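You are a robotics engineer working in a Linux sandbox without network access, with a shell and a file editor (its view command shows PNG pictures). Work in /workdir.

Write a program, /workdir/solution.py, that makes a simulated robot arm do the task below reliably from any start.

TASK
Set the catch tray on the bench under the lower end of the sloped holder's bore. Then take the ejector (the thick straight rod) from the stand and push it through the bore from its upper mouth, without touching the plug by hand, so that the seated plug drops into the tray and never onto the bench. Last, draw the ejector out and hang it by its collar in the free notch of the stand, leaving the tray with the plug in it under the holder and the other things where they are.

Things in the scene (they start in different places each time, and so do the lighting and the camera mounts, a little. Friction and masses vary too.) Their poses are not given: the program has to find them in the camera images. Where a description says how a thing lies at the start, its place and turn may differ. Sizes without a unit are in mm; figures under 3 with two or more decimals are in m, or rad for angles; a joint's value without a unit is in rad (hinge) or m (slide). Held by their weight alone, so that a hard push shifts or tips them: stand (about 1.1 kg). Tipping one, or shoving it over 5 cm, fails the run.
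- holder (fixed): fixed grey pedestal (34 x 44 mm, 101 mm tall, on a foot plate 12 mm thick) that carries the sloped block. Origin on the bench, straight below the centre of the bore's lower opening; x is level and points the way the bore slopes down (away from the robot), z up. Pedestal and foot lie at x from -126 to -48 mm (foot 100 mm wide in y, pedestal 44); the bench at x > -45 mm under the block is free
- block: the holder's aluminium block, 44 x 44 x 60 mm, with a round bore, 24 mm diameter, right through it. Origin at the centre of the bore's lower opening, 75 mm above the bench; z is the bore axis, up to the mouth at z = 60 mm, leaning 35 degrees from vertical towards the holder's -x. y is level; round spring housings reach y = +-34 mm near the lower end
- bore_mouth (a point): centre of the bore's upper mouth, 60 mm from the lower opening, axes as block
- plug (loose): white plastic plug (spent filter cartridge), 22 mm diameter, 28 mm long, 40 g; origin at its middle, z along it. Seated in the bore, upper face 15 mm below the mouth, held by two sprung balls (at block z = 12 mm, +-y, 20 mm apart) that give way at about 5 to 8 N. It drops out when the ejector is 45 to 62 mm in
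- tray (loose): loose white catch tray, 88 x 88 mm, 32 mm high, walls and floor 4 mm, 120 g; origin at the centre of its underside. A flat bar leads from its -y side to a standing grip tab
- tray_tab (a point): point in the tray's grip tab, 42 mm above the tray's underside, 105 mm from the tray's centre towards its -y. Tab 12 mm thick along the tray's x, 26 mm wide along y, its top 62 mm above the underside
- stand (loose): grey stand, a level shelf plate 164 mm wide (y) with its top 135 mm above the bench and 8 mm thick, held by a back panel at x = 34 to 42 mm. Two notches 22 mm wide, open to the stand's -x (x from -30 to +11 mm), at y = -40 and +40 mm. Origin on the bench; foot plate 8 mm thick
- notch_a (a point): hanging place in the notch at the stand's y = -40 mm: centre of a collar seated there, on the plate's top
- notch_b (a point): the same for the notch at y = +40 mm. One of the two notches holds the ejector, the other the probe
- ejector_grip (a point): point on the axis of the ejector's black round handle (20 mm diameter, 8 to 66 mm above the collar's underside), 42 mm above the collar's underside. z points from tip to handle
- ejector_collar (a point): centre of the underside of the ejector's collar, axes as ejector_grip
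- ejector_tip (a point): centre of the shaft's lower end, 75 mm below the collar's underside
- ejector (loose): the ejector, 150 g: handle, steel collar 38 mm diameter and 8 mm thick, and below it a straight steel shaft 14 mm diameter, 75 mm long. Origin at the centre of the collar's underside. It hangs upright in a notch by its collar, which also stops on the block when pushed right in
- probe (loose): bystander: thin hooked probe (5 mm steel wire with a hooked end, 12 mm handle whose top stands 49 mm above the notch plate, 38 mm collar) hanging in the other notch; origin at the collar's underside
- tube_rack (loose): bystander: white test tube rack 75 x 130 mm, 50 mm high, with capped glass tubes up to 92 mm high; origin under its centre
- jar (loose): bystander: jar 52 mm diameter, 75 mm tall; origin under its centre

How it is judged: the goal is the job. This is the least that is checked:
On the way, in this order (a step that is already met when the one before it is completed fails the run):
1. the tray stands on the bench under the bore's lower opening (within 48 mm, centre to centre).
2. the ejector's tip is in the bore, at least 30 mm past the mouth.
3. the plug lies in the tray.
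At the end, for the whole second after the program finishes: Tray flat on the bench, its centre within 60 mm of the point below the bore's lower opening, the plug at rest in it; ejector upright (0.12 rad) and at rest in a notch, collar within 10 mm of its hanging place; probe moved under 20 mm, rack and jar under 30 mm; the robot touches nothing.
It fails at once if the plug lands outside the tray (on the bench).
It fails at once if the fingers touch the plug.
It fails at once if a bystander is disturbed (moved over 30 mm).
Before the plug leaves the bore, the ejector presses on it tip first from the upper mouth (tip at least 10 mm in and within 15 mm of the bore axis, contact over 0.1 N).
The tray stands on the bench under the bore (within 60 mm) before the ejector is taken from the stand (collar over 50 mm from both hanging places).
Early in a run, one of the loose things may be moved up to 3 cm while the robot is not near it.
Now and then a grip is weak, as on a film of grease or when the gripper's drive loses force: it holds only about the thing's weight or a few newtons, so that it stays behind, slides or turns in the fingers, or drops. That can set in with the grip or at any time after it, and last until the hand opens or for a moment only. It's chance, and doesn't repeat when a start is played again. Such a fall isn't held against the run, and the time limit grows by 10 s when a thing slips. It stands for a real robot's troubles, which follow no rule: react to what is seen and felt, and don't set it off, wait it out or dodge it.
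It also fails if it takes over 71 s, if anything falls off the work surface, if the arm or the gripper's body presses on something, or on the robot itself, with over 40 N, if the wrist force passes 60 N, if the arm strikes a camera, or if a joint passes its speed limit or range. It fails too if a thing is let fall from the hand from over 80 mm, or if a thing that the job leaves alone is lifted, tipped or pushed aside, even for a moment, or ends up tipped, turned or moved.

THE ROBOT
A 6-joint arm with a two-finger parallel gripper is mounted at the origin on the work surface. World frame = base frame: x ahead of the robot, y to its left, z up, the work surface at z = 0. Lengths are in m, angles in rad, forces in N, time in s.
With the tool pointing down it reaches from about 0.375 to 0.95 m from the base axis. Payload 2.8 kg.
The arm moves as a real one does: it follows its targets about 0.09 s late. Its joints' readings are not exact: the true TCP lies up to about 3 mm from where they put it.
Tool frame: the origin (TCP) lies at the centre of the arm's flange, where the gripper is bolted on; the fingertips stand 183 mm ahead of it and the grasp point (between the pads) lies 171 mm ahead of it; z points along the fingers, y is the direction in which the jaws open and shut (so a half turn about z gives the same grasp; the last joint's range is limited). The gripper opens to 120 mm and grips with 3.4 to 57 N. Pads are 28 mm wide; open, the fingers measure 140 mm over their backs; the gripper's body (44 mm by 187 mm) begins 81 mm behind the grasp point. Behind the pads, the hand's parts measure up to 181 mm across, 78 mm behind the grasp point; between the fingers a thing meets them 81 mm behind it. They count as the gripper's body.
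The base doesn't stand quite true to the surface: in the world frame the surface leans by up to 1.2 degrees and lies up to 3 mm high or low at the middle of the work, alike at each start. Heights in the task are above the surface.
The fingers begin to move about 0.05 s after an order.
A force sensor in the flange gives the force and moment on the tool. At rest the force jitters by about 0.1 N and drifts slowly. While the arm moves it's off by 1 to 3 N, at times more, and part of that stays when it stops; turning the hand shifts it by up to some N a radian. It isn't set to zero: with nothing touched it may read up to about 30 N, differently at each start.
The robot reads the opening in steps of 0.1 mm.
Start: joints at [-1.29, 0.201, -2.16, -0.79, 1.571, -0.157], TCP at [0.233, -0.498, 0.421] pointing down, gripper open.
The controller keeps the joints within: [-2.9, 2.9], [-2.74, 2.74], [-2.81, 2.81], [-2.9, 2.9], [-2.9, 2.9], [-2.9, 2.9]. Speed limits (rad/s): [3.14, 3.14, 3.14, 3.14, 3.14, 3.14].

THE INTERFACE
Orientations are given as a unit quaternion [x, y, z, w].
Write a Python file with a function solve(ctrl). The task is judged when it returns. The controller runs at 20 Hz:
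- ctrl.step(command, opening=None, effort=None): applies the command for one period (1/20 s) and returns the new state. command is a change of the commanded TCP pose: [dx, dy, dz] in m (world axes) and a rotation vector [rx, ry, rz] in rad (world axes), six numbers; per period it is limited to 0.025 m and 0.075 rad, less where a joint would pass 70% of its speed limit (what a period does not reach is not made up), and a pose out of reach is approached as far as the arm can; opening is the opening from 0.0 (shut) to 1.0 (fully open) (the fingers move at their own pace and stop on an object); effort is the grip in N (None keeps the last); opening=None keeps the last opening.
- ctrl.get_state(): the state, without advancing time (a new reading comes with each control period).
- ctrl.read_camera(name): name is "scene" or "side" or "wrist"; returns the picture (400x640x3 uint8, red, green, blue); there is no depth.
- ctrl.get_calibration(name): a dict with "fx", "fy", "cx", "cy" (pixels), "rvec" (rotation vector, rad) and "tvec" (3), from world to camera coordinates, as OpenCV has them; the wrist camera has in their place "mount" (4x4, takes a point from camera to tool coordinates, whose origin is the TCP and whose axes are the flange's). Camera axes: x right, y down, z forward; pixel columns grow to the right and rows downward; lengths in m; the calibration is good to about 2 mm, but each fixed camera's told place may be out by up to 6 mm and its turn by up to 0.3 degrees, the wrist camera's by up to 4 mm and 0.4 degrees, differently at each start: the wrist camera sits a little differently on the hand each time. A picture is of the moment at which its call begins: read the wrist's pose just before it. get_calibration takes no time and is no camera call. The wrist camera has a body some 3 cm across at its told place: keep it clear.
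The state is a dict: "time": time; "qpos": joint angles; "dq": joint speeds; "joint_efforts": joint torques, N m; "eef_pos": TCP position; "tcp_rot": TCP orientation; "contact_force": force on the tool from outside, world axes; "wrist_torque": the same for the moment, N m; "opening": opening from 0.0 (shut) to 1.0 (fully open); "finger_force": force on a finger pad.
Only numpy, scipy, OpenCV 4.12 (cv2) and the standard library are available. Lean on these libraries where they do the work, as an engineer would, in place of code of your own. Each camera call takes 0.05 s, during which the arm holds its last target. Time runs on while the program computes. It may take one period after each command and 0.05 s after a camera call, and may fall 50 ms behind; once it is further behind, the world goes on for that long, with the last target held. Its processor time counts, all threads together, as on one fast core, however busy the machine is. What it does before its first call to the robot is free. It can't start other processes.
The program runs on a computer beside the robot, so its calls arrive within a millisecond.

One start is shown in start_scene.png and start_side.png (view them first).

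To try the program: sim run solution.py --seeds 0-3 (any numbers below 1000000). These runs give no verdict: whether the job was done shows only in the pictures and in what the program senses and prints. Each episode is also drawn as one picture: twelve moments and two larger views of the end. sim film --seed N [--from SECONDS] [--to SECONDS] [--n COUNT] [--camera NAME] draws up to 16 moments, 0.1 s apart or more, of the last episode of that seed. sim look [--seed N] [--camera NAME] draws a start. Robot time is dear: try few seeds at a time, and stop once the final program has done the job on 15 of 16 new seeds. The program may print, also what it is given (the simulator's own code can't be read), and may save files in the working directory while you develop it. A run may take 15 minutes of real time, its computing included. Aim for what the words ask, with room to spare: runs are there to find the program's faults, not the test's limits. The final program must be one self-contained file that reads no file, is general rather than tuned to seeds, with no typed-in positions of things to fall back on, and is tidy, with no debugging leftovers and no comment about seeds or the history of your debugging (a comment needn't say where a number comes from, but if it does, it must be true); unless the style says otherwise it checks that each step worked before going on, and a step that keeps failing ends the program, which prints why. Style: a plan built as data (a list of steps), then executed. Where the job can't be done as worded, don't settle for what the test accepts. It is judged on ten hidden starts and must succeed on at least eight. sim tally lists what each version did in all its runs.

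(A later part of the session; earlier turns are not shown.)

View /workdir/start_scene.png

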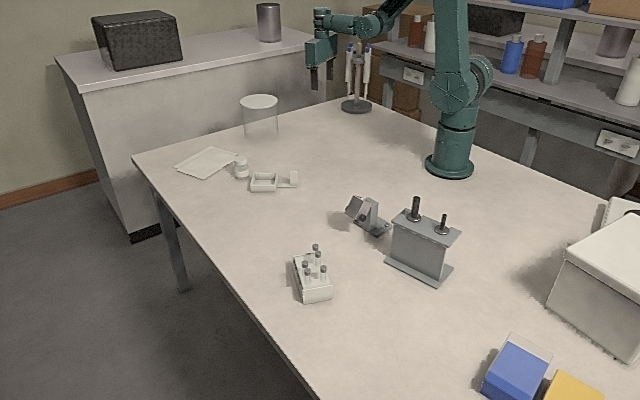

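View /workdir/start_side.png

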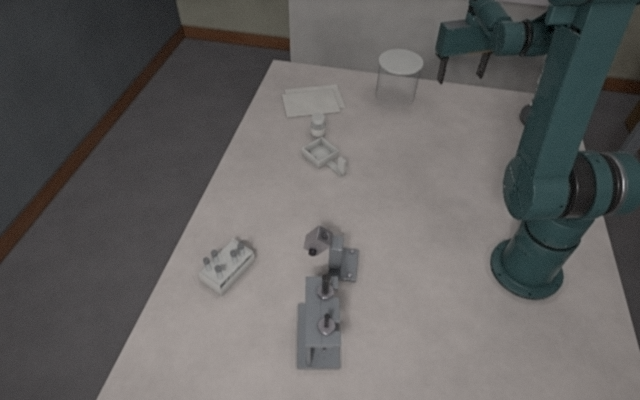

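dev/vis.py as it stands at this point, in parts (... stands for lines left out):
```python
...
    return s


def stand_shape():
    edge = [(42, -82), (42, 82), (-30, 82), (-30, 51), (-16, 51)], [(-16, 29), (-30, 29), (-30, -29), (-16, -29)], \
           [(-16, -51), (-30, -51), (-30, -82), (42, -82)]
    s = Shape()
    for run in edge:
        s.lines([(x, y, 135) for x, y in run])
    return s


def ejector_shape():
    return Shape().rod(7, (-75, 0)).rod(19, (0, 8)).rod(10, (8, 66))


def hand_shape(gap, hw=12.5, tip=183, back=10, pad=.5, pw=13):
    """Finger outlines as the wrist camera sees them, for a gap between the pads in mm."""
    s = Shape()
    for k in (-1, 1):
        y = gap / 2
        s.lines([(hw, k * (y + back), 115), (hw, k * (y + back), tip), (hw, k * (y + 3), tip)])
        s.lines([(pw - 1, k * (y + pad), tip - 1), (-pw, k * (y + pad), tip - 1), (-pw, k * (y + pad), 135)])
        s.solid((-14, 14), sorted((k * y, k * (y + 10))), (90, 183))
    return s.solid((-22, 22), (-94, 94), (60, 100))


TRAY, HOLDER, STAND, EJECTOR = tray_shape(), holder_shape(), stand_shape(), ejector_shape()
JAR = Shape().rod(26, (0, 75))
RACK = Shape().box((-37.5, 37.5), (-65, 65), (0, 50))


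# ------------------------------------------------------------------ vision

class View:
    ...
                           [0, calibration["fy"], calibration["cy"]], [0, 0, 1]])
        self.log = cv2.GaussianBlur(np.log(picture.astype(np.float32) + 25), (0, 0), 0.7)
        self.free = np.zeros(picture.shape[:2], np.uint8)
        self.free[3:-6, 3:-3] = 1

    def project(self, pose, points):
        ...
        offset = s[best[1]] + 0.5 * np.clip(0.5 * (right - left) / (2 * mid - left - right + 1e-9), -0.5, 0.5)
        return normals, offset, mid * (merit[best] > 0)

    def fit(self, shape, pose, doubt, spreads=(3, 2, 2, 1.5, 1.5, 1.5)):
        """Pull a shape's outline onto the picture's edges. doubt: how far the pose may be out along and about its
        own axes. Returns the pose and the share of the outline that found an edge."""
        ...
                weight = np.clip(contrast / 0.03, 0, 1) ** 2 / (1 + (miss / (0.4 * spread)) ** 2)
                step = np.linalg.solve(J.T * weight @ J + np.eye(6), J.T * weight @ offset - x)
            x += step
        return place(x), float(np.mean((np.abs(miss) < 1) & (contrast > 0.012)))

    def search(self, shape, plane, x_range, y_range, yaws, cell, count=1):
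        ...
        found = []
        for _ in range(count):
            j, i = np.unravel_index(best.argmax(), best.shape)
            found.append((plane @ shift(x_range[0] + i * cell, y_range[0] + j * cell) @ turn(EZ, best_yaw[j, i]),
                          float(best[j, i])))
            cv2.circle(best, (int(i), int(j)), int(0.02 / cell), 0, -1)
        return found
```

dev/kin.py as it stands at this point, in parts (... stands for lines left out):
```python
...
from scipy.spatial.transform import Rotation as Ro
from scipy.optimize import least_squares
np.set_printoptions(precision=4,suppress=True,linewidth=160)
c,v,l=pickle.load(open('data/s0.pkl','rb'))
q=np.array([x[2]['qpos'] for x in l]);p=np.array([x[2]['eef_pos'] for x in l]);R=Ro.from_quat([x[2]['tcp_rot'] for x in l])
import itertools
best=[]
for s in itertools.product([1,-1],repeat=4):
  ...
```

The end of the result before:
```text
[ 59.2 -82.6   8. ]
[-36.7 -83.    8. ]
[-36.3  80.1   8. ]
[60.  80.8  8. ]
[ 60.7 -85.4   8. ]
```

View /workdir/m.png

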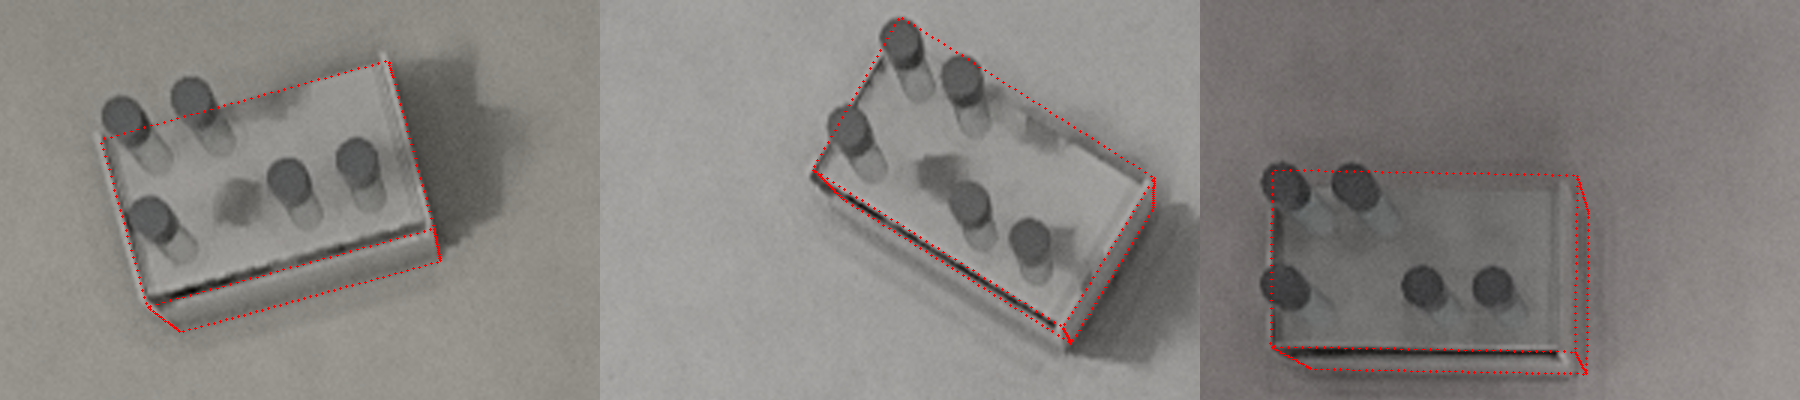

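```bash
cd /workdir; python3 - <<'E'
s=open('dev/vis.py').read()
a=s.index('def stand_shape');b=s.index('# ------------------------------------------------------------------ vision')
s=s[:a]+'''def stand_shape():
    s = Shape().rectangle((-36, 60), (-82, 82), 8).solid((34, 42), (-82, 82), (8, 127))
    for z in (127, 135):
        for run in ([(-16, -51), (-30, -51), (-30, -82), (42, -82), (42, 82), (-30, 82), (-30, 51), (-16, 51)],
                    [(-16, 29), (-30, 29), (-30, -29), (-16, -29)]):
            s.lines([(x, y, z) for x, y in run])
    for y in ((-82, -51), (-29, 29), (51, 82)):
        s.solid((-30, 12), y, (127, 135))
    return s.solid((-16, 42), (-82, 82), (127, 135))


def hand_shape(gap):
    """The fingers' outline as the wrist camera sees it, for a gap between the pads in mm."""
    s, y = Shape(), gap / 2
    for k in (-1, 1):
        s.lines([(12.5, k * (y + 10), 115), (12.5, k * (y + 10), 183), (12.5, k * (y + 3), 183)])
        s.lines([(12, k * (y + 0.5), 182), (-13, k * (y + 0.5), 182), (-13, k * (y + 0.5), 135)])
        s.solid((-13, 13), sorted((k * y, k * (y + 10))), (90, 183))
    return s.solid((-22, 22), (-94, 94), (60, 100))


TRAY, HOLDER, STAND = tray_shape(), holder_shape(), stand_shape()
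EJECTOR = Shape().rod(7, (-75, 0)).rod(19, (0, 8)).rod(10, (8, 66))
EJECTOR_HEAD = Shape().rod(19, (0, 8)).rod(10, (8, 66))
JAR = Shape().rod(26, (0, 62)).rod(24, (62, 75))
RACK = Shape().box((-37.5, 37.5), (-65, 65), (0, 48))


'''+s[b:]
s=s.replace("float(np.mean((np.abs(miss) < 1) & (contrast > 0.012)))","float(np.mean((np.abs(miss) < 1) * np.clip(contrast / 0.04, 0, 1)))")
s=s.replace("self.free[3:-6, 3:-3] = 1","self.free[3:-18, 3:-3] = 1")
s=s.replace('''            found.append((plane @ shift(x_range[0] + i * cell, y_range[0] + j * cell) @ turn(EZ, best_yaw[j, i]),
                          float(best[j, i])))
''','''            found.append((plane @ shift(x_range[0] + i * cell, y_range[0] + j * cell) @ turn(EZ, best_yaw[j, i]),
                          float(best[j, i])))
''')
s=s.replace('''    def fit(self, shape, pose, doubt, spreads=(3, 2, 2, 1.5, 1.5, 1.5)):''','''    def fit(self, shape, pose, doubt, spreads=(3, 2, 2, 1.5, 1.5, 1.5), mirror=np.eye(4)):''').replace(", mirror=np.eye(4)","")
open('dev/vis.py','w').write(s)
E
cat > dev/rest.py <<'E'


# --------------------------------------------------------------------- arm

PERIOD = 0.05
GRASP = shift(z=0.171)                                # grasp point in the tool frame
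DOWN = turn(EX, np.pi)                                # tool pointing down, camera towards +x
JOINT_RANGE = np.array([2.9, 2.74, 2.81, 2.9, 2.9, 2.9])
MAX_GAP = 120.0                                       # mm
FAST, CARRY, NEAR, SLOW, TOUCH = 0.45, 0.25, 0.12, 0.04, 0.015      # m/s


class StepFailed(Exception):
    """A step did not work; resume names the step to go on from, if not the plan's own choice."""

    def __init__(self, why, resume=None):
        super().__init__(why)
        self.resume = resume


def joints_for(poses):
    """Joint angles for tool poses (NaN if out of reach). Link lengths are fitted to the arm's own readings."""
    side, shoulder, upper, fore, link, flange = 0.0862, 0.3299, 0.4193, 0.369, 0.1999, 0.0574
    poses = np.reshape(poses, (-1, 4, 4))
    w = poses[:, :3, 3] - flange * poses[:, :3, 2]
    with np.errstate(invalid="ignore"):
        out = np.sqrt(w[:, 0] ** 2 + w[:, 1] ** 2 - side ** 2)
        q1 = np.arctan2(w[:, 1], w[:, 0]) - np.arctan2(side, out)
        hand = Rotation.from_euler("z", -q1) * Rotation.from_matrix(poses[:, :3, :3] @ DOWN[:3, :3])
        pitch, roll, spin = hand.as_euler("YXZ").T
        r, z = out - link * np.cos(pitch), w[:, 2] - shoulder + link * np.sin(pitch)
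        bend = np.arccos((r * r + z * z - upper ** 2 - fore ** 2) / (2 * upper * fore))
        q2 = np.arctan2(r, z) - np.arctan2(fore * np.sin(bend), upper + fore * np.cos(bend))
    return np.c_[q1, q2, -bend, pitch + np.pi / 2 - q2 - bend, roll + np.pi / 2, -spin]


def reachable(poses, margin=0.05):
    return bool(np.all(np.abs(joints_for(poses)) < JOINT_RANGE - margin))


def between(a, b, shares):
    """Poses on the straight way from a to b."""
    poses = np.tile(np.eye(4), (len(shares), 1, 1))
    poses[:, :3, :3] = Rotation.from_rotvec(np.outer(shares, rotvec_of(b @ inv(a)))).as_matrix() @ a[:3, :3]
    poses[:, :3, 3] = a[:3, 3] + np.outer(shares, b[:3, 3] - a[:3, 3])
    return poses


def raised(pose, height):
    return shift(z=height) @ pose


def distance(a, b):
    return np.linalg.norm(a[:3, 3] - b[:3, 3])


class Arm:
    """Moves the grasp point. All poses here are those of the grasp frame (the tool's axes at the grasp point)."""

    def __init__(self, ctrl):
        self.ctrl = ctrl
        self.state = ctrl.get_state()
        self.forces = [np.array(self.state["contact_force"])]
        self.target = self.pose
        self.watch = None               # called every period; may raise StepFailed

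    @property
    def pose(self):
        return frame(self.state["eef_pos"], Rotation.from_quat(self.state["tcp_rot"]).as_rotvec()) @ GRASP

    @property
    def gap(self):
        return self.state["opening"] * MAX_GAP

    def force(self, periods=2):
        return np.mean(self.forces[-periods:], 0)

    def step(self, target=None, **gripper):
        target = self.target if target is None else target
        old, new = self.target @ inv(GRASP), target @ inv(GRASP)
        self.state = self.ctrl.step(np.r_[new[:3, 3] - old[:3, 3], rotvec_of(new @ inv(old))], **gripper)
        self.target = target
        self.forces.append(np.array(self.state["contact_force"]))
        if self.watch:
            self.watch()

    def _trajectory(self, legs, ramp):
        """Targets, one per period, along legs of (pose, speed), within the joints' speeds and with round corners."""
        poses, speeds = [self.target], []
        for goal, speed in legs:
            spin = joints_for(np.array([poses[-1], goal]) @ inv(GRASP))[:, 5]
            stops = [goal]
            if abs(spin[1] - spin[0]) > 2:          # keep the last joint from going the short way through its stop
                half = goal @ turn(EZ, (spin[0] - spin[1]) / 2)
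                half[:3, 3] = (poses[-1][:3, 3] + goal[:3, 3]) / 2
                stops = [half, goal]
            for stop in stops:
                poses.extend(between(poses[-1], stop, np.linspace(0, 1, 21)[1:]))
                speeds += [speed] * 20
        poses = np.array(poses)
        tools = poses @ inv(GRASP)
        joints = joints_for(tools)
        if not np.all(np.abs(joints) < JOINT_RANGE):
            raise StepFailed("the way is out of the arm's reach")
        turns = Rotation.from_matrix(poses[:, :3, :3])
        spans = np.max([np.linalg.norm(np.diff(poses[:, :3, 3], axis=0), axis=1) / speeds,
                        np.linalg.norm(np.diff(tools[:, :3, 3], axis=0), axis=1) / 0.47,
                        (turns[1:] * turns[:-1].inv()).magnitude() / np.minimum(1.4, 5 * np.array(speeds)),
                        np.abs(np.diff(joints, axis=0)).max(1) / 1.8], 0)
        times = np.r_[0, np.cumsum(spans + 1e-6)]
        quats = turns.as_quat()
        quats[1:] *= np.cumprod(np.sign((quats[1:] * quats[:-1]).sum(1)))[:, None]
        ticks = np.arange(2 - ramp, np.ceil(times[-1] / PERIOD) + ramp) * PERIOD
        track = np.array([np.convolve(np.interp(ticks, times, column), np.ones(ramp) / ramp, "valid")
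                          for column in np.c_[poses[:, :3, 3], quats].T]).T
        return [frame(p, r) for p, r in zip(track[:, :3], Rotation.from_quat(track[:, 3:]).as_rotvec())]

    def try_move(self, *legs, limit=15.0, ramp=6, gap=None):
        """Follow the legs and come to rest. Returns False if a force over the limit (N) stopped it."""
        rest = self.force(3)
        gripper = {} if gap is None else {"opening": gap / MAX_GAP}
        for target in self._trajectory(legs, ramp) + [None] * 2:
            self.step(target, **gripper)
            if np.linalg.norm(self.force() - rest) > limit:
                self.halt()
                return False
        self.settle()
        return True

    def move(self, *legs, **options):
        if not self.try_move(*legs, **options):
            raise StepFailed("the hand met something on its way")

    def halt(self):
        """Take the target back to where the hand is."""
        for target in between(self.target, self.pose, [0.5, 1]):
            self.step(target)

    def settle(self, speed=0.01):
        for _ in range(10):
            before = self.pose
            self.step()
            if distance(before, self.pose) < speed * PERIOD:
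                return

    def set_gap(self, gap, effort=None):
        """Work the fingers and wait until they stop."""
        for period in range(40):
            before = self.gap
            self.step(opening=gap / MAX_GAP, effort=effort)
            if period >= 3 and abs(self.gap - before) < 0.15:
                return


# ---------------------------------------------------------- the tray's way

TAB = shift(0, -0.105, 0.045)                         # where the tray is gripped, in its frame
TRAY_LIFT = 0.014
TRAY_OUTLINE = np.vstack([Shape().rectangle((-44, 44), (-44, 44), 0).points[::4],
                          Shape().rectangle((-18, 18), (-120, -44), 0).points[::4]])[:, :2]
HAND_OUTLINE = Shape().rectangle((-94, 94), (-127, -83), 0).points[::6, :2]


def clearance(path, outline, obstacles):
    """Least distance, at each (x, y, yaw) of the path, from the outline to obstacles (pose, x, y, radius; mm)."""
    points = (path[..., 0] + 1j * path[..., 1])[..., None] + np.exp(1j * path[..., 2:]) * (outline @ (1, 1j))
    least = np.full(path.shape[:-1], np.inf)
    for pose, x, y, radius in obstacles:
        p = (points - complex(*pose[:2, 3])) * np.exp(-1j * yaw_of(pose)) / MM
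        dx, dy = np.abs(p.real - np.mean(x)) - np.ptp(x) / 2, np.abs(p.imag - np.mean(y)) - np.ptp(y) / 2
        d = np.hypot(np.maximum(dx, 0), np.maximum(dy, 0)) + np.minimum(np.maximum(dx, dy), 0) - radius
        least = np.minimum(least, d.min(-1) * MM)
    return least


def planar(pose):
    return np.array([pose[0, 3], pose[1, 3], yaw_of(pose)])


def tray_ways(start, goal, low, tall):
    """Ways for the tray, best first, as (x, y, yaw) waypoints: by one free waypoint to a place beside the goal,
    then straight in. The tray must clear the low obstacles, the gripper's body the tall ones."""
    a, c, d = planar(start), planar(goal @ shift(y=-0.075)), planar(goal)
    if distance(start, goal) < 0.06:
        c = d.copy()
    least_turn = wrap(d[2] - a[2])
    ways = []
    for angle in (least_turn, least_turn - np.sign(least_turn) * 2 * np.pi):
        c[2] = d[2] = a[2] + angle
        vias = [(a[:2] + c[:2]) / 2 + (dx, dy) for dx in np.linspace(-0.1, 0.1, 5) for dy in np.linspace(-0.15, 0.05, 5)]
        ways += [[a, np.r_[via, a[2] + share * angle], c.copy(), d.copy()]
                 for via in vias + [a[:2]] for share in (0, 0.5, 1)]
    ways = np.array(ways)
    legs = np.diff(ways, axis=1)
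    paths = (ways[:, :-1, None] + np.linspace(0.1, 1, 10)[:, None] * legs[:, :, None]).reshape(len(ways), -1, 3)
    room = np.minimum(clearance(paths, TRAY_OUTLINE, low), clearance(paths, HAND_OUTLINE, tall) + 0.015)
    seconds = np.maximum(np.linalg.norm(legs[..., :2], axis=2) / CARRY, np.abs(legs[..., 2]) / 1.2).sum(1)
    cost = seconds + 30 * (np.maximum(1 - room / 0.045, 0) ** 3).mean(1) + 50 * (room.min(1) < 0.004)
    return ways[np.argsort(cost)]


# --------------------------------------------------------------------- job

GRIP_FORCE = 50.0
GRIP_LEAN = np.radians(20)      # of the hand against the ejector: shows the shaft to the camera, eases the elbow
EJECTOR_GRIP = shift(z=0.029) @ turn(EY, GRIP_LEAN) @ DOWN          # grasp frame in the ejector's frame
SHAFT = 0.075
PUSH_DEPTH = 0.069
ON_BENCH = (0.004, 0.004, 0.005, 0.012, 0.012, 0.05)  # doubt in a pose that a search has found


class Job:
    """What is known about the scene, and the steps of the plan."""

    def __init__(self, ctrl):
        self.ctrl, self.arm = ctrl, Arm(ctrl)
        self.calibration = ctrl.get_calibration("wrist")
        self.mount = inv(GRASP) @ np.array(self.calibration["mount"])     # camera in the grasp frame
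        self.held = None                                                  # ejector in the grasp frame

    # Seeing

    def look(self):
        self.arm.state = self.ctrl.get_state()
        hand = self.arm.pose
        view = View(self.ctrl.read_camera("wrist"), self.calibration, hand @ self.mount)
        view.mask(hand_shape(self.arm.gap), hand @ inv(GRASP))
        return view

    def aimed(self, eye, at, yaw=0.0):
        """The grasp frame that puts the camera at eye, looking at a point, with the picture's top towards yaw."""
        z = unit(np.subtract(at, eye))
        x = unit(np.cross(z, (np.cos(yaw), np.sin(yaw), 0)))
        camera = frame(eye)
        camera[:3, :3] = np.c_[x, np.cross(z, x), z]
        return camera @ inv(self.mount)

    def find(self, view, name, shape, around, reach, yaws, cell=0.0025, least=0.35):
        """Search for a thing within reach (m) of a pose, at the given turns (degrees) from it, and fit it."""
        places = view.search(shape, around, (-reach, reach), (-reach, reach), np.radians(yaws), cell, 2)
        fits = [view.fit(shape, pose, ON_BENCH) + (score,) for pose, score in places if score > 0.85 * places[0][1]]
        pose, quality, _ = max(fits, key=lambda fit: fit[1] * fit[2])
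        if quality < least:
            raise StepFailed(f"the {name} is not to be seen")
        return pose

    def find_again(self, view, name, shape, pose, reach=0.045):
        level = frame(pose[:3, 3], EZ * yaw_of(pose))
        return self.find(view, name, shape, level, reach, np.arange(-16, 17, 2), 0.0015)

    def survey(self, y, height):
        """Look down on one side of the workspace; returns the view and the middle of what it covers."""
        self.arm.move((self.aimed((0.40, y, height), (0.49, y, 0)), FAST), gap=MAX_GAP)
        return self.look(), shift(0.62, y)

    def see_held(self, view):
        hand = self.arm.pose
        pose, quality = view.fit(EJECTOR, hand @ self.held, (0.003, 0.001, 0.003, 0.005, 0.03, 1e-6), (6, 4, 3, 2, 1.5, 1.5))
        self.held = inv(hand) @ pose
        view.mask(EJECTOR, pose)

    def tip_at(self, pose):
        """The grasp frame that brings the held ejector's tip to a pose."""
        return pose @ shift(z=SHAFT) @ inv(self.held)

    # Steps

    def calibrate_camera(self):
        view = View(self.ctrl.read_camera("wrist"), self.calibration, np.eye(4))
        hand, fingers = hand_shape(self.arm.gap), Shape()
        to_camera = inv(GRASP @ self.mount)
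        fingers.points, fingers.tangents = apply(to_camera, hand.points), hand.tangents @ to_camera[:3, :3].T
        error, quality = view.fit(fingers, np.eye(4), [0.003] * 3 + [0.003] * 3, (10, 8, 6, 4, 3, 2, 1.5, 1.5))
        if quality < 0.5:
            raise StepFailed("the fingers are not to be seen")
        self.mount = self.mount @ inv(error)

    def find_fixtures(self):
        view, middle = self.survey(0.16, 0.62)
        self.stand = self.find(view, "stand", STAND, middle, 0.28, np.arange(-72, 73, 4))
        view.mask(STAND, self.stand)
        self.holder = self.find(view, "holder", HOLDER, middle @ shift(y=-0.08), 0.28, np.arange(-60, 61, 5))
        view.mask(HOLDER, self.holder)
        self.rack = self.find(view, "rack", RACK, middle, 0.28, np.arange(0, 180, 6), least=0)

    def find_tray(self):
        view, middle = self.survey(-0.27, 0.55)
        view.mask(HOLDER, self.holder)
        self.tray = self.find(view, "tray", TRAY, middle, 0.28, np.arange(0, 360, 6))
        view.mask(TRAY, self.tray)
        jars = view.search(JAR, middle, (-0.28, 0.28), (-0.28, 0.28), [0], 0.002, 2)
        self.jars = [pose for pose, score in jars if score > 0.85 * jars[0][1]]

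    def plan_carry(self):
        """Choose the grip on the tab and the grasp frames that take the tray to its place, lifted a little."""
        low = [(self.holder, (-126, -48), (-50, 50), 0), (self.stand, (-36, 60), (-82, 82), 0),
               (self.rack, (-38, 38), (-65, 65), 0)] + [(jar, (0, 0), (0, 0), 36) for jar in self.jars]
        tall = [(self.holder, (-65, 0), (-22, 22), 0), (self.stand, (-30, 42), (-82, 82), 0)]
        goals = [self.holder @ shift(x) for x in (0.018, 0.012, 0.006)]     # the plug flies a little forward
        self.tray_goal = max(goals, key=lambda goal: min(clearance(planar(goal), TRAY_OUTLINE, low), 0.012))
        heights = np.linspace(self.tray[2, 3], self.holder[2, 3], 3)[[0, 1, 2, 2]]
        ways = tray_ways(self.tray, self.tray_goal, low, tall)
        for choice, leans in ((ways[:8], (0,)), (ways, (0, 0.25, -0.25))):
            for way in choice:
                stops = np.c_[way, heights]
                stops = np.vstack([np.linspace(a, b, 4, endpoint=False) for a, b in zip(stops, stops[1:])] + [stops[-1]])
                trays = np.array([frame((x, y, z), EZ * yaw) for x, y, yaw, z in stops])
                for lean, side in itertools.product(leans, (1, -1)):
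                    hands = trays @ TAB @ turn(EZ, side * np.pi / 2) @ turn(EY, lean) @ DOWN
                    tools = np.vstack([[raised(hands[0], 0.06)], hands]) @ inv(GRASP)
                    if reachable(tools, 0.08) and np.abs(np.diff(joints_for(tools)[:, 5])).max() < np.pi:
                        return hands
        raise StepFailed("there is no way to carry the tray to the holder")

    def grip_tray(self):
        for _ in range(3):
            self.arm.move((raised(self.plan_carry()[0], 0.06), FAST), gap=MAX_GAP)
            expected, view = self.tray, self.look()
            view.mask(HOLDER, self.holder)
            self.tray = self.find_again(view, "tray", TRAY, expected)
            if distance(expected @ TAB, self.tray @ TAB) < 0.01:
                break
        self.carry = self.plan_carry()
        self.arm.move((raised(self.carry[0], 0.04), CARRY), gap=44)
        self.arm.move((self.carry[0], NEAR), limit=8)
        self.arm.set_gap(0, GRIP_FORCE)
        if not 9 < self.arm.gap < 15:
            raise StepFailed("the tray's tab is not between the fingers")

    def place_tray(self):
        self.arm.move((raised(self.carry[0], TRAY_LIFT), NEAR), ramp=4)
        self.arm.move(*[(raised(hand, TRAY_LIFT), CARRY if i < 8 else NEAR) for i, hand in enumerate(self.carry[1:])],
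                      limit=10)
        self.arm.move((raised(self.carry[-1], 0.005), NEAR), ramp=3)
        self.arm.try_move((raised(self.carry[-1], -0.003), TOUCH), limit=3, ramp=2)
        self.arm.set_gap(44)
        self.arm.move((raised(self.arm.target, 0.05), CARRY), ramp=4)

    def over_holder(self):
        return self.aimed(apply(self.holder, (0.09, -0.03, 0.37)), apply(self.holder, (0.0, -0.01, 0.04)), yaw_of(self.holder))

    def check_tray(self):
        over = self.over_holder()
        clear = raised(self.arm.target, max(0, over[2, 3] - self.arm.target[2, 3]))
        self.arm.move((clear, FAST), (over, FAST), gap=MAX_GAP)
        view = self.look()
        self.holder = self.find_again(view, "holder", HOLDER, self.holder, 0.012)
        view.mask(HOLDER, self.holder)
        self.tray = self.find_again(view, "tray", TRAY, self.tray_goal)
        if distance(self.tray, self.tray_goal) > 0.012:
            raise StepFailed("the tray is not under the bore")

    def find_ejector(self):
        self.arm.move((self.aimed(apply(self.stand, (0.02, 0, 0.43)), apply(self.stand, (-0.02, 0, 0.135)),
                                  yaw_of(self.stand)), FAST), gap=MAX_GAP)
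        view = self.look()
        self.stand = self.find_again(view, "stand", STAND, self.stand)
        found = [view.search(EJECTOR_HEAD, self.stand @ notch, (-0.008, 0.008), (-0.008, 0.008), [0], 0.001)[0]
                 for notch in NOTCHES]
        fits = [view.fit(EJECTOR_HEAD, pose, (0.003, 0.003, 0.001, 0.003, 0.003, 1e-6)) for pose, _ in found]
        index = int(np.argmax([quality for _, quality in fits]))
        self.notch, self.ejector = NOTCHES[index], fits[index][0]

    def grip_ejector(self):
        hand = self.ejector @ EJECTOR_GRIP
        self.arm.move((raised(hand, 0.065), FAST), gap=56)
        view = self.look()
        self.ejector, _ = view.fit(EJECTOR_HEAD, self.ejector, (0.003, 0.003, 0.001, 0.003, 0.003, 1e-6))
        hand = self.ejector @ EJECTOR_GRIP
        self.arm.move((raised(hand, 0.05), NEAR), (hand, NEAR), limit=8)
        self.arm.set_gap(0, GRIP_FORCE)
        if not 17 < self.arm.gap < 23:
            raise StepFailed("the ejector's handle is not between the fingers")
        self.held = inv(self.arm.pose) @ self.ejector
        self.held[1, 3] = 0
        self.look()

    def lift_ejector(self):
        self.arm.move((raised(self.arm.target, 0.09), NEAR), limit=8)
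        self.see_held(self.look())

    def way_from_stand(self):
        """Tip poses from over the notch, round the front of the stand, to the bore's axis."""
        over = self.stand @ self.notch @ shift(z=0.015)
        side = np.sign((inv(self.stand) @ self.holder)[1, 3])
        front = self.stand @ shift(-0.055, side * 0.07, 0.15)
        return [over, over @ shift(-0.055), front, self.holder @ MOUTH @ shift(z=0.04)]

    def bring_to_bore(self):
        mouth = self.holder @ MOUTH
        self.arm.move(*[(self.tip_at(pose), CARRY) for pose in self.way_from_stand()[1:]],
                      (self.tip_at(mouth @ shift(z=0.02)), NEAR), limit=8)
        view = self.look()
        self.see_held(view)
        self.holder, _ = view.fit(HOLDER, self.holder, (0.003, 0.003, 0.002, 0.004, 0.004, 0.01))

    def push_plug(self):
        mouth = self.holder @ MOUTH
        self.arm.move((self.tip_at(mouth @ shift(z=0.008)), NEAR), ramp=4)
        self.look()
        self.arm.move((self.tip_at(mouth @ shift(z=-0.01)), SLOW), limit=6, ramp=3)
        self.arm.move((self.tip_at(mouth @ shift(z=-PUSH_DEPTH)), SLOW), limit=20, ramp=3)
        self.see_held(self.look())

    def draw_out(self):
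        self.arm.move((self.tip_at(self.holder @ MOUTH @ shift(z=0.025)), NEAR), limit=10)
        self.see_held(self.look())

    def hang_ejector(self):
        self.arm.move(*[(self.tip_at(pose), CARRY) for pose in self.way_from_stand()[::-1]], limit=8)
        view = self.look()
        self.see_held(view)
        self.stand, _ = view.fit(STAND, self.stand, (0.003, 0.003, 0.002, 0.004, 0.004, 0.01))
        seat = self.stand @ self.notch @ shift(z=-SHAFT)
        self.arm.move((self.tip_at(raised(seat, 0.085)), NEAR), (self.tip_at(raised(seat, 0.065)), SLOW),
                      (self.tip_at(raised(seat, 0.005)), NEAR), limit=6, ramp=3)
        self.arm.try_move((self.tip_at(raised(seat, -0.003)), TOUCH), limit=3, ramp=2)
        self.arm.set_gap(56)
        self.held = None
        self.arm.move((raised(self.arm.target, 0.07), CARRY))
        self.look()

    def check_end(self):
        self.arm.move((self.over_holder(), FAST), gap=MAX_GAP)
        self.look()


def solve(ctrl):
    job = Job(ctrl)
    for name in "calibrate_camera find_fixtures find_tray grip_tray place_tray check_tray find_ejector grip_ejector lift_ejector bring_to_bore push_plug draw_out hang_ejector check_end".split():
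        try:
            getattr(job, name)()
        except StepFailed as failure:
            print(name, failure)
            return
E
cat > dev/wrap.py <<'E'


# ======== development logging (not part of the solution)
import pickle, glob, time as _time
_L=dict(states=[],views=[],fits=[],marks=[],cmds=[])
def _d6(T): return np.r_[T[:3,3]*1e3,np.degrees(Rotation.from_matrix(T[:3,:3]).as_euler('xyz'))].round(1).tolist()
class _C:
    def __init__(s,c): s.c=c
    def step(s,cmd,**k):
        st=s.c.step(cmd,**k);_L['states'].append(st);_L['cmds'].append(np.array(cmd));return st
    def get_state(s): return s.c.get_state()
    def get_calibration(s,n): return s.c.get_calibration(n)
    def read_camera(s,n):
        st=s.c.get_state();im=s.c.read_camera(n);_L['views'].append((n,st,im,_cur[0]));return im
_cur=['']
_fit=View.fit
def _f(self,shape,pose,*a,**k):
    T,q=_fit(self,shape,pose,*a,**k)
    nm=next((n for n,v in globals().items() if v is shape),'fingers')
    _L['fits'].append((len(_L['views'])-1,nm,self.camera,pose,T,q));return T,q
View.fit=_f
_solve=solve
def solve(ctrl):
    c=_C(ctrl);_L['cal']={n:ctrl.get_calibration(n) for n in('wrist','scene','side')}
    def mark(n):
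        f=getattr(Job,n)
        def g(self,*a,**k):
            _cur[0]=n;_L['marks'].append((ctrl.get_state()['time'],n));_L['mount']=self.mount
            return f(self,*a,**k)
        setattr(Job,n,g)
    src=list(vars(Job))
    for n in src[src.index('calibrate_camera'):]:
        if callable(getattr(Job,n)) and not n.startswith('_') and n not in('plan_carry','over_holder','way_from_stand'): mark(n)
    try: _solve(c)
    finally:
        n=len(glob.glob('data/r*.pkl'));print('log',n,' '.join(f'{m}@{t:.1f}' for t,m in _L['marks']))
        pickle.dump(_L,open(f'data/r{n}.pkl','wb'))
E
cat > dev/build.sh <<'E'
cd /workdir; (echo 'import itertools'; echo; cat dev/vis.py dev/rest.py) > solution.py; cat solution.py dev/wrap.py > dev/run.py
E
cat > dev/show.py <<'E'
import sys;sys.path.insert(0,'.')
import solution as S
from solution import *
import pickle
np.set_printoptions(precision=1,suppress=True,linewidth=170)
def tool(st): return frame(st['eef_pos'],Rotation.from_quat(st['tcp_rot']).as_rotvec())
def d6(T): return np.r_[T[:3,3]*1e3,np.degrees(Rotation.from_matrix(T[:3,:3]).as_euler('xyz'))]
def load(n): return pickle.load(open(f'data/r{n}.pkl','rb'))
def overlay(L,i,Z=2):
    n,st,pic,cur=L['views'][i]
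    im=cv2.resize(pic[...,::-1],None,fx=Z,fy=Z,interpolation=cv2.INTER_CUBIC)
    for j,nm,cam,p0,T,q in L['fits']:
        if j==i and hasattr(S,nm):
            v=View(pic,L['cal']['wrist'],cam);p,_=getattr(S,nm).outline((inv(T)@cam)[:3,3])
            for u in v.project(T,p): cv2.circle(im,tuple(((u+.5)*Z-.5).round().astype(int).tolist()),int(Z>2),(0,0,255),-1)
    cv2.putText(im,f"{i} {cur} {st['time']:.1f}",(5,20),0,.6,(0,255,255),2);return im
if __name__=='__main__':
    L=load(sys.argv[1])
    for j,nm,cam,p0,T,q in L['fits']:
        st=L['views'][j][1]
        print(j,f"{st['time']:.1f}",L['views'][j][3],nm,d6(T),round(q,2),'moved',((T-p0)[:3,3]*1e3),*(['inhand',d6(DOWN@inv(tool(st)@GRASP)@T)] if nm=='EJECTOR' else []))
    idx=[int(a) for a in sys.argv[2:]] or range(1,len(L['views']))
    big=len(idx)<=4
    ims=[overlay(L,i,3)[100:1100,480:1440] if big else overlay(L,i,1) for i in idx];k=2 if big else 3
    ims+=[ims[0]*0]*(-len(ims)%k)
    cv2.imwrite('m.png',np.vstack([np.hstack(ims[i:i+k]) for i in range(0,len(ims),k)]))
E
sh dev/build.sh; python3 -c "
from solution import *
import pickle
c,v,l=pickle.load(open('data/s0.pkl','rb'))
print(max(np.abs(joints_for(frame(x[2]['eef_pos'],Rotation.from_quat(x[2]['tcp_rot']).as_rotvec()))-x[2]['qpos']).max() for x in l))" && sim run dev/run.py --seeds 0 && python3 dev/show.py 0
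```

```text
0.0003689944376046306
seed 0: ran (32.53 s, 0.73 s of it while the program computed)
  peaks (forces smoothed over 0.04 s; joint_speed as a share of its limit): {'wrist_N': 8.44, 'joint_speed': 0.58}
  printed:
    log 0 calibrate_camera@0.0 find_fixtures@0.1 find_tray@2.7 grip_tray@4.4 place_tray@7.9 check_tray@12.9 find_ejector@15.0 grip_ejector@16.1 lift_ejector@18.4 bring_to_bore@19.6 push_plug@21.2 draw_out@24.2 hang_ejector@25.5 check_end@30.3
seed 0 drawn, picture: /workdir/pics/film_6_0.png
1 run
0 0.0 calibrate_camera fingers [ 2.1  0.8 -2.3 -0.2 -0.1 -0.2] 0.66 moved [ 2.1  0.8 -2.3]
1 2.1 find_fixtures STAND [491.8 272.6   2.9  -1.1   1.4  -6.6] 0.8 moved [-0.7 -2.4  2.9]
1 2.1 find_fixtures HOLDER [570.3  65.9   3.4  -1.3   0.8 -16.3] 0.78 moved [-2.2 -1.6  3.4]
1 2.1 find_fixtures RACK [768.7 185.5  -3.   -0.3   1.4  14.9] 0.81 moved [ 3.7  0.5 -3. ]
1 2.1 find_fixtures RACK [491.6 255.3  -0.4  -1.3   2.4 173.9] 0.89 moved [ 1.6  2.8 -0.4]
2 4.1 find_tray TRAY [ 596.4 -257.3   -4.5   -0.2    0.4    6.7] 0.9 moved [ 1.4  0.2 -4.5]
3 6.3 grip_tray TRAY [ 597.9 -259.5   -1.6    0.4    1.3    6.6] 0.72 moved [-0.5  2.1  2.9]
4 14.9 check_tray HOLDER [574.6  66.6  -1.4  -0.3  -0.1 -16.2] 0.75 moved [-2.3 -0.5 -4.7]
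4 14.9 check_tray TRAY [587.   62.7  -4.8   0.2  -0.2 -16.6] 0.89 moved [-2.5  0.9 -7.9]
5 16.1 find_ejector STAND [496.1 273.3   7.2  -0.   -0.2  -6.4] 0.72 moved [ 1.1 -0.4  4.3]
5 16.1 find_ejector EJECTOR_HEAD [491.4 237.4 142.   -0.   -0.2  -6.4] 0.61 moved [-0.4 -1.2 -0.1]
5 16.1 find_ejector EJECTOR_HEAD [499.9 313.4 141.9   0.   -0.2  -6.4] 0.53 moved [-0.1  1.2 -0.3]
6 17.0 grip_ejector EJECTOR_HEAD [489.3 237.  140.9  -0.1  -0.1  -6.4] 0.48 moved [-2.2 -0.4 -1.2]
8 19.6 lift_ejector EJECTOR [485.8 236.6 227.1  -0.3  -2.   -6.4] 0.86 moved [-2.2  0.3 -2.6] inhand [  7.6   0.  -31.9  -0.1 -21.7  -0. ]
9 21.1 bring_to_bore EJECTOR [491.   93.2 202.2  -0.1 -36.5 -16.1] 0.71 moved [-0.3  0.3 -2.4] inhand [  6.7   0.2 -34.1  -0.1 -22.7  -0. ]
9 21.1 bring_to_bore HOLDER [574.4  65.9  -2.4  -0.3  -0.1 -16.8] 0.85 moved [-0.2 -0.7 -1. ]
11 24.1 push_plug EJECTOR [538.6  76.9 123.2  -0.4 -34.6 -16.6] 0.41 moved [-0.6  0.2 -4.5] inhand [  5.1   0.2 -38.4  -0.1 -22.   -0. ]
12 25.5 draw_out EJECTOR [488.7  92.6 205.5  -0.4 -35.8 -16.7] 0.65 moved [ 0.3  0.4 -0. ] inhand [  5.2   0.7 -38.4  -0.2 -22.4  -0. ]
13 27.1 hang_ejector EJECTOR [492.2 233.1 234.3  -0.2   0.   -6.3] 0.89 moved [ 1.4 -0.2  1.4] inhand [  6.    0.6 -36.6  -0.3 -21.9  -0. ]
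13 27.1 hang_ejector STAND [495.4 276.   -2.9  -0.1  -0.7  -6.5] 0.67 moved [ -0.7   2.7 -10.1]
```

View /workdir/m.png

View /workdir/pics/film_6_0.png

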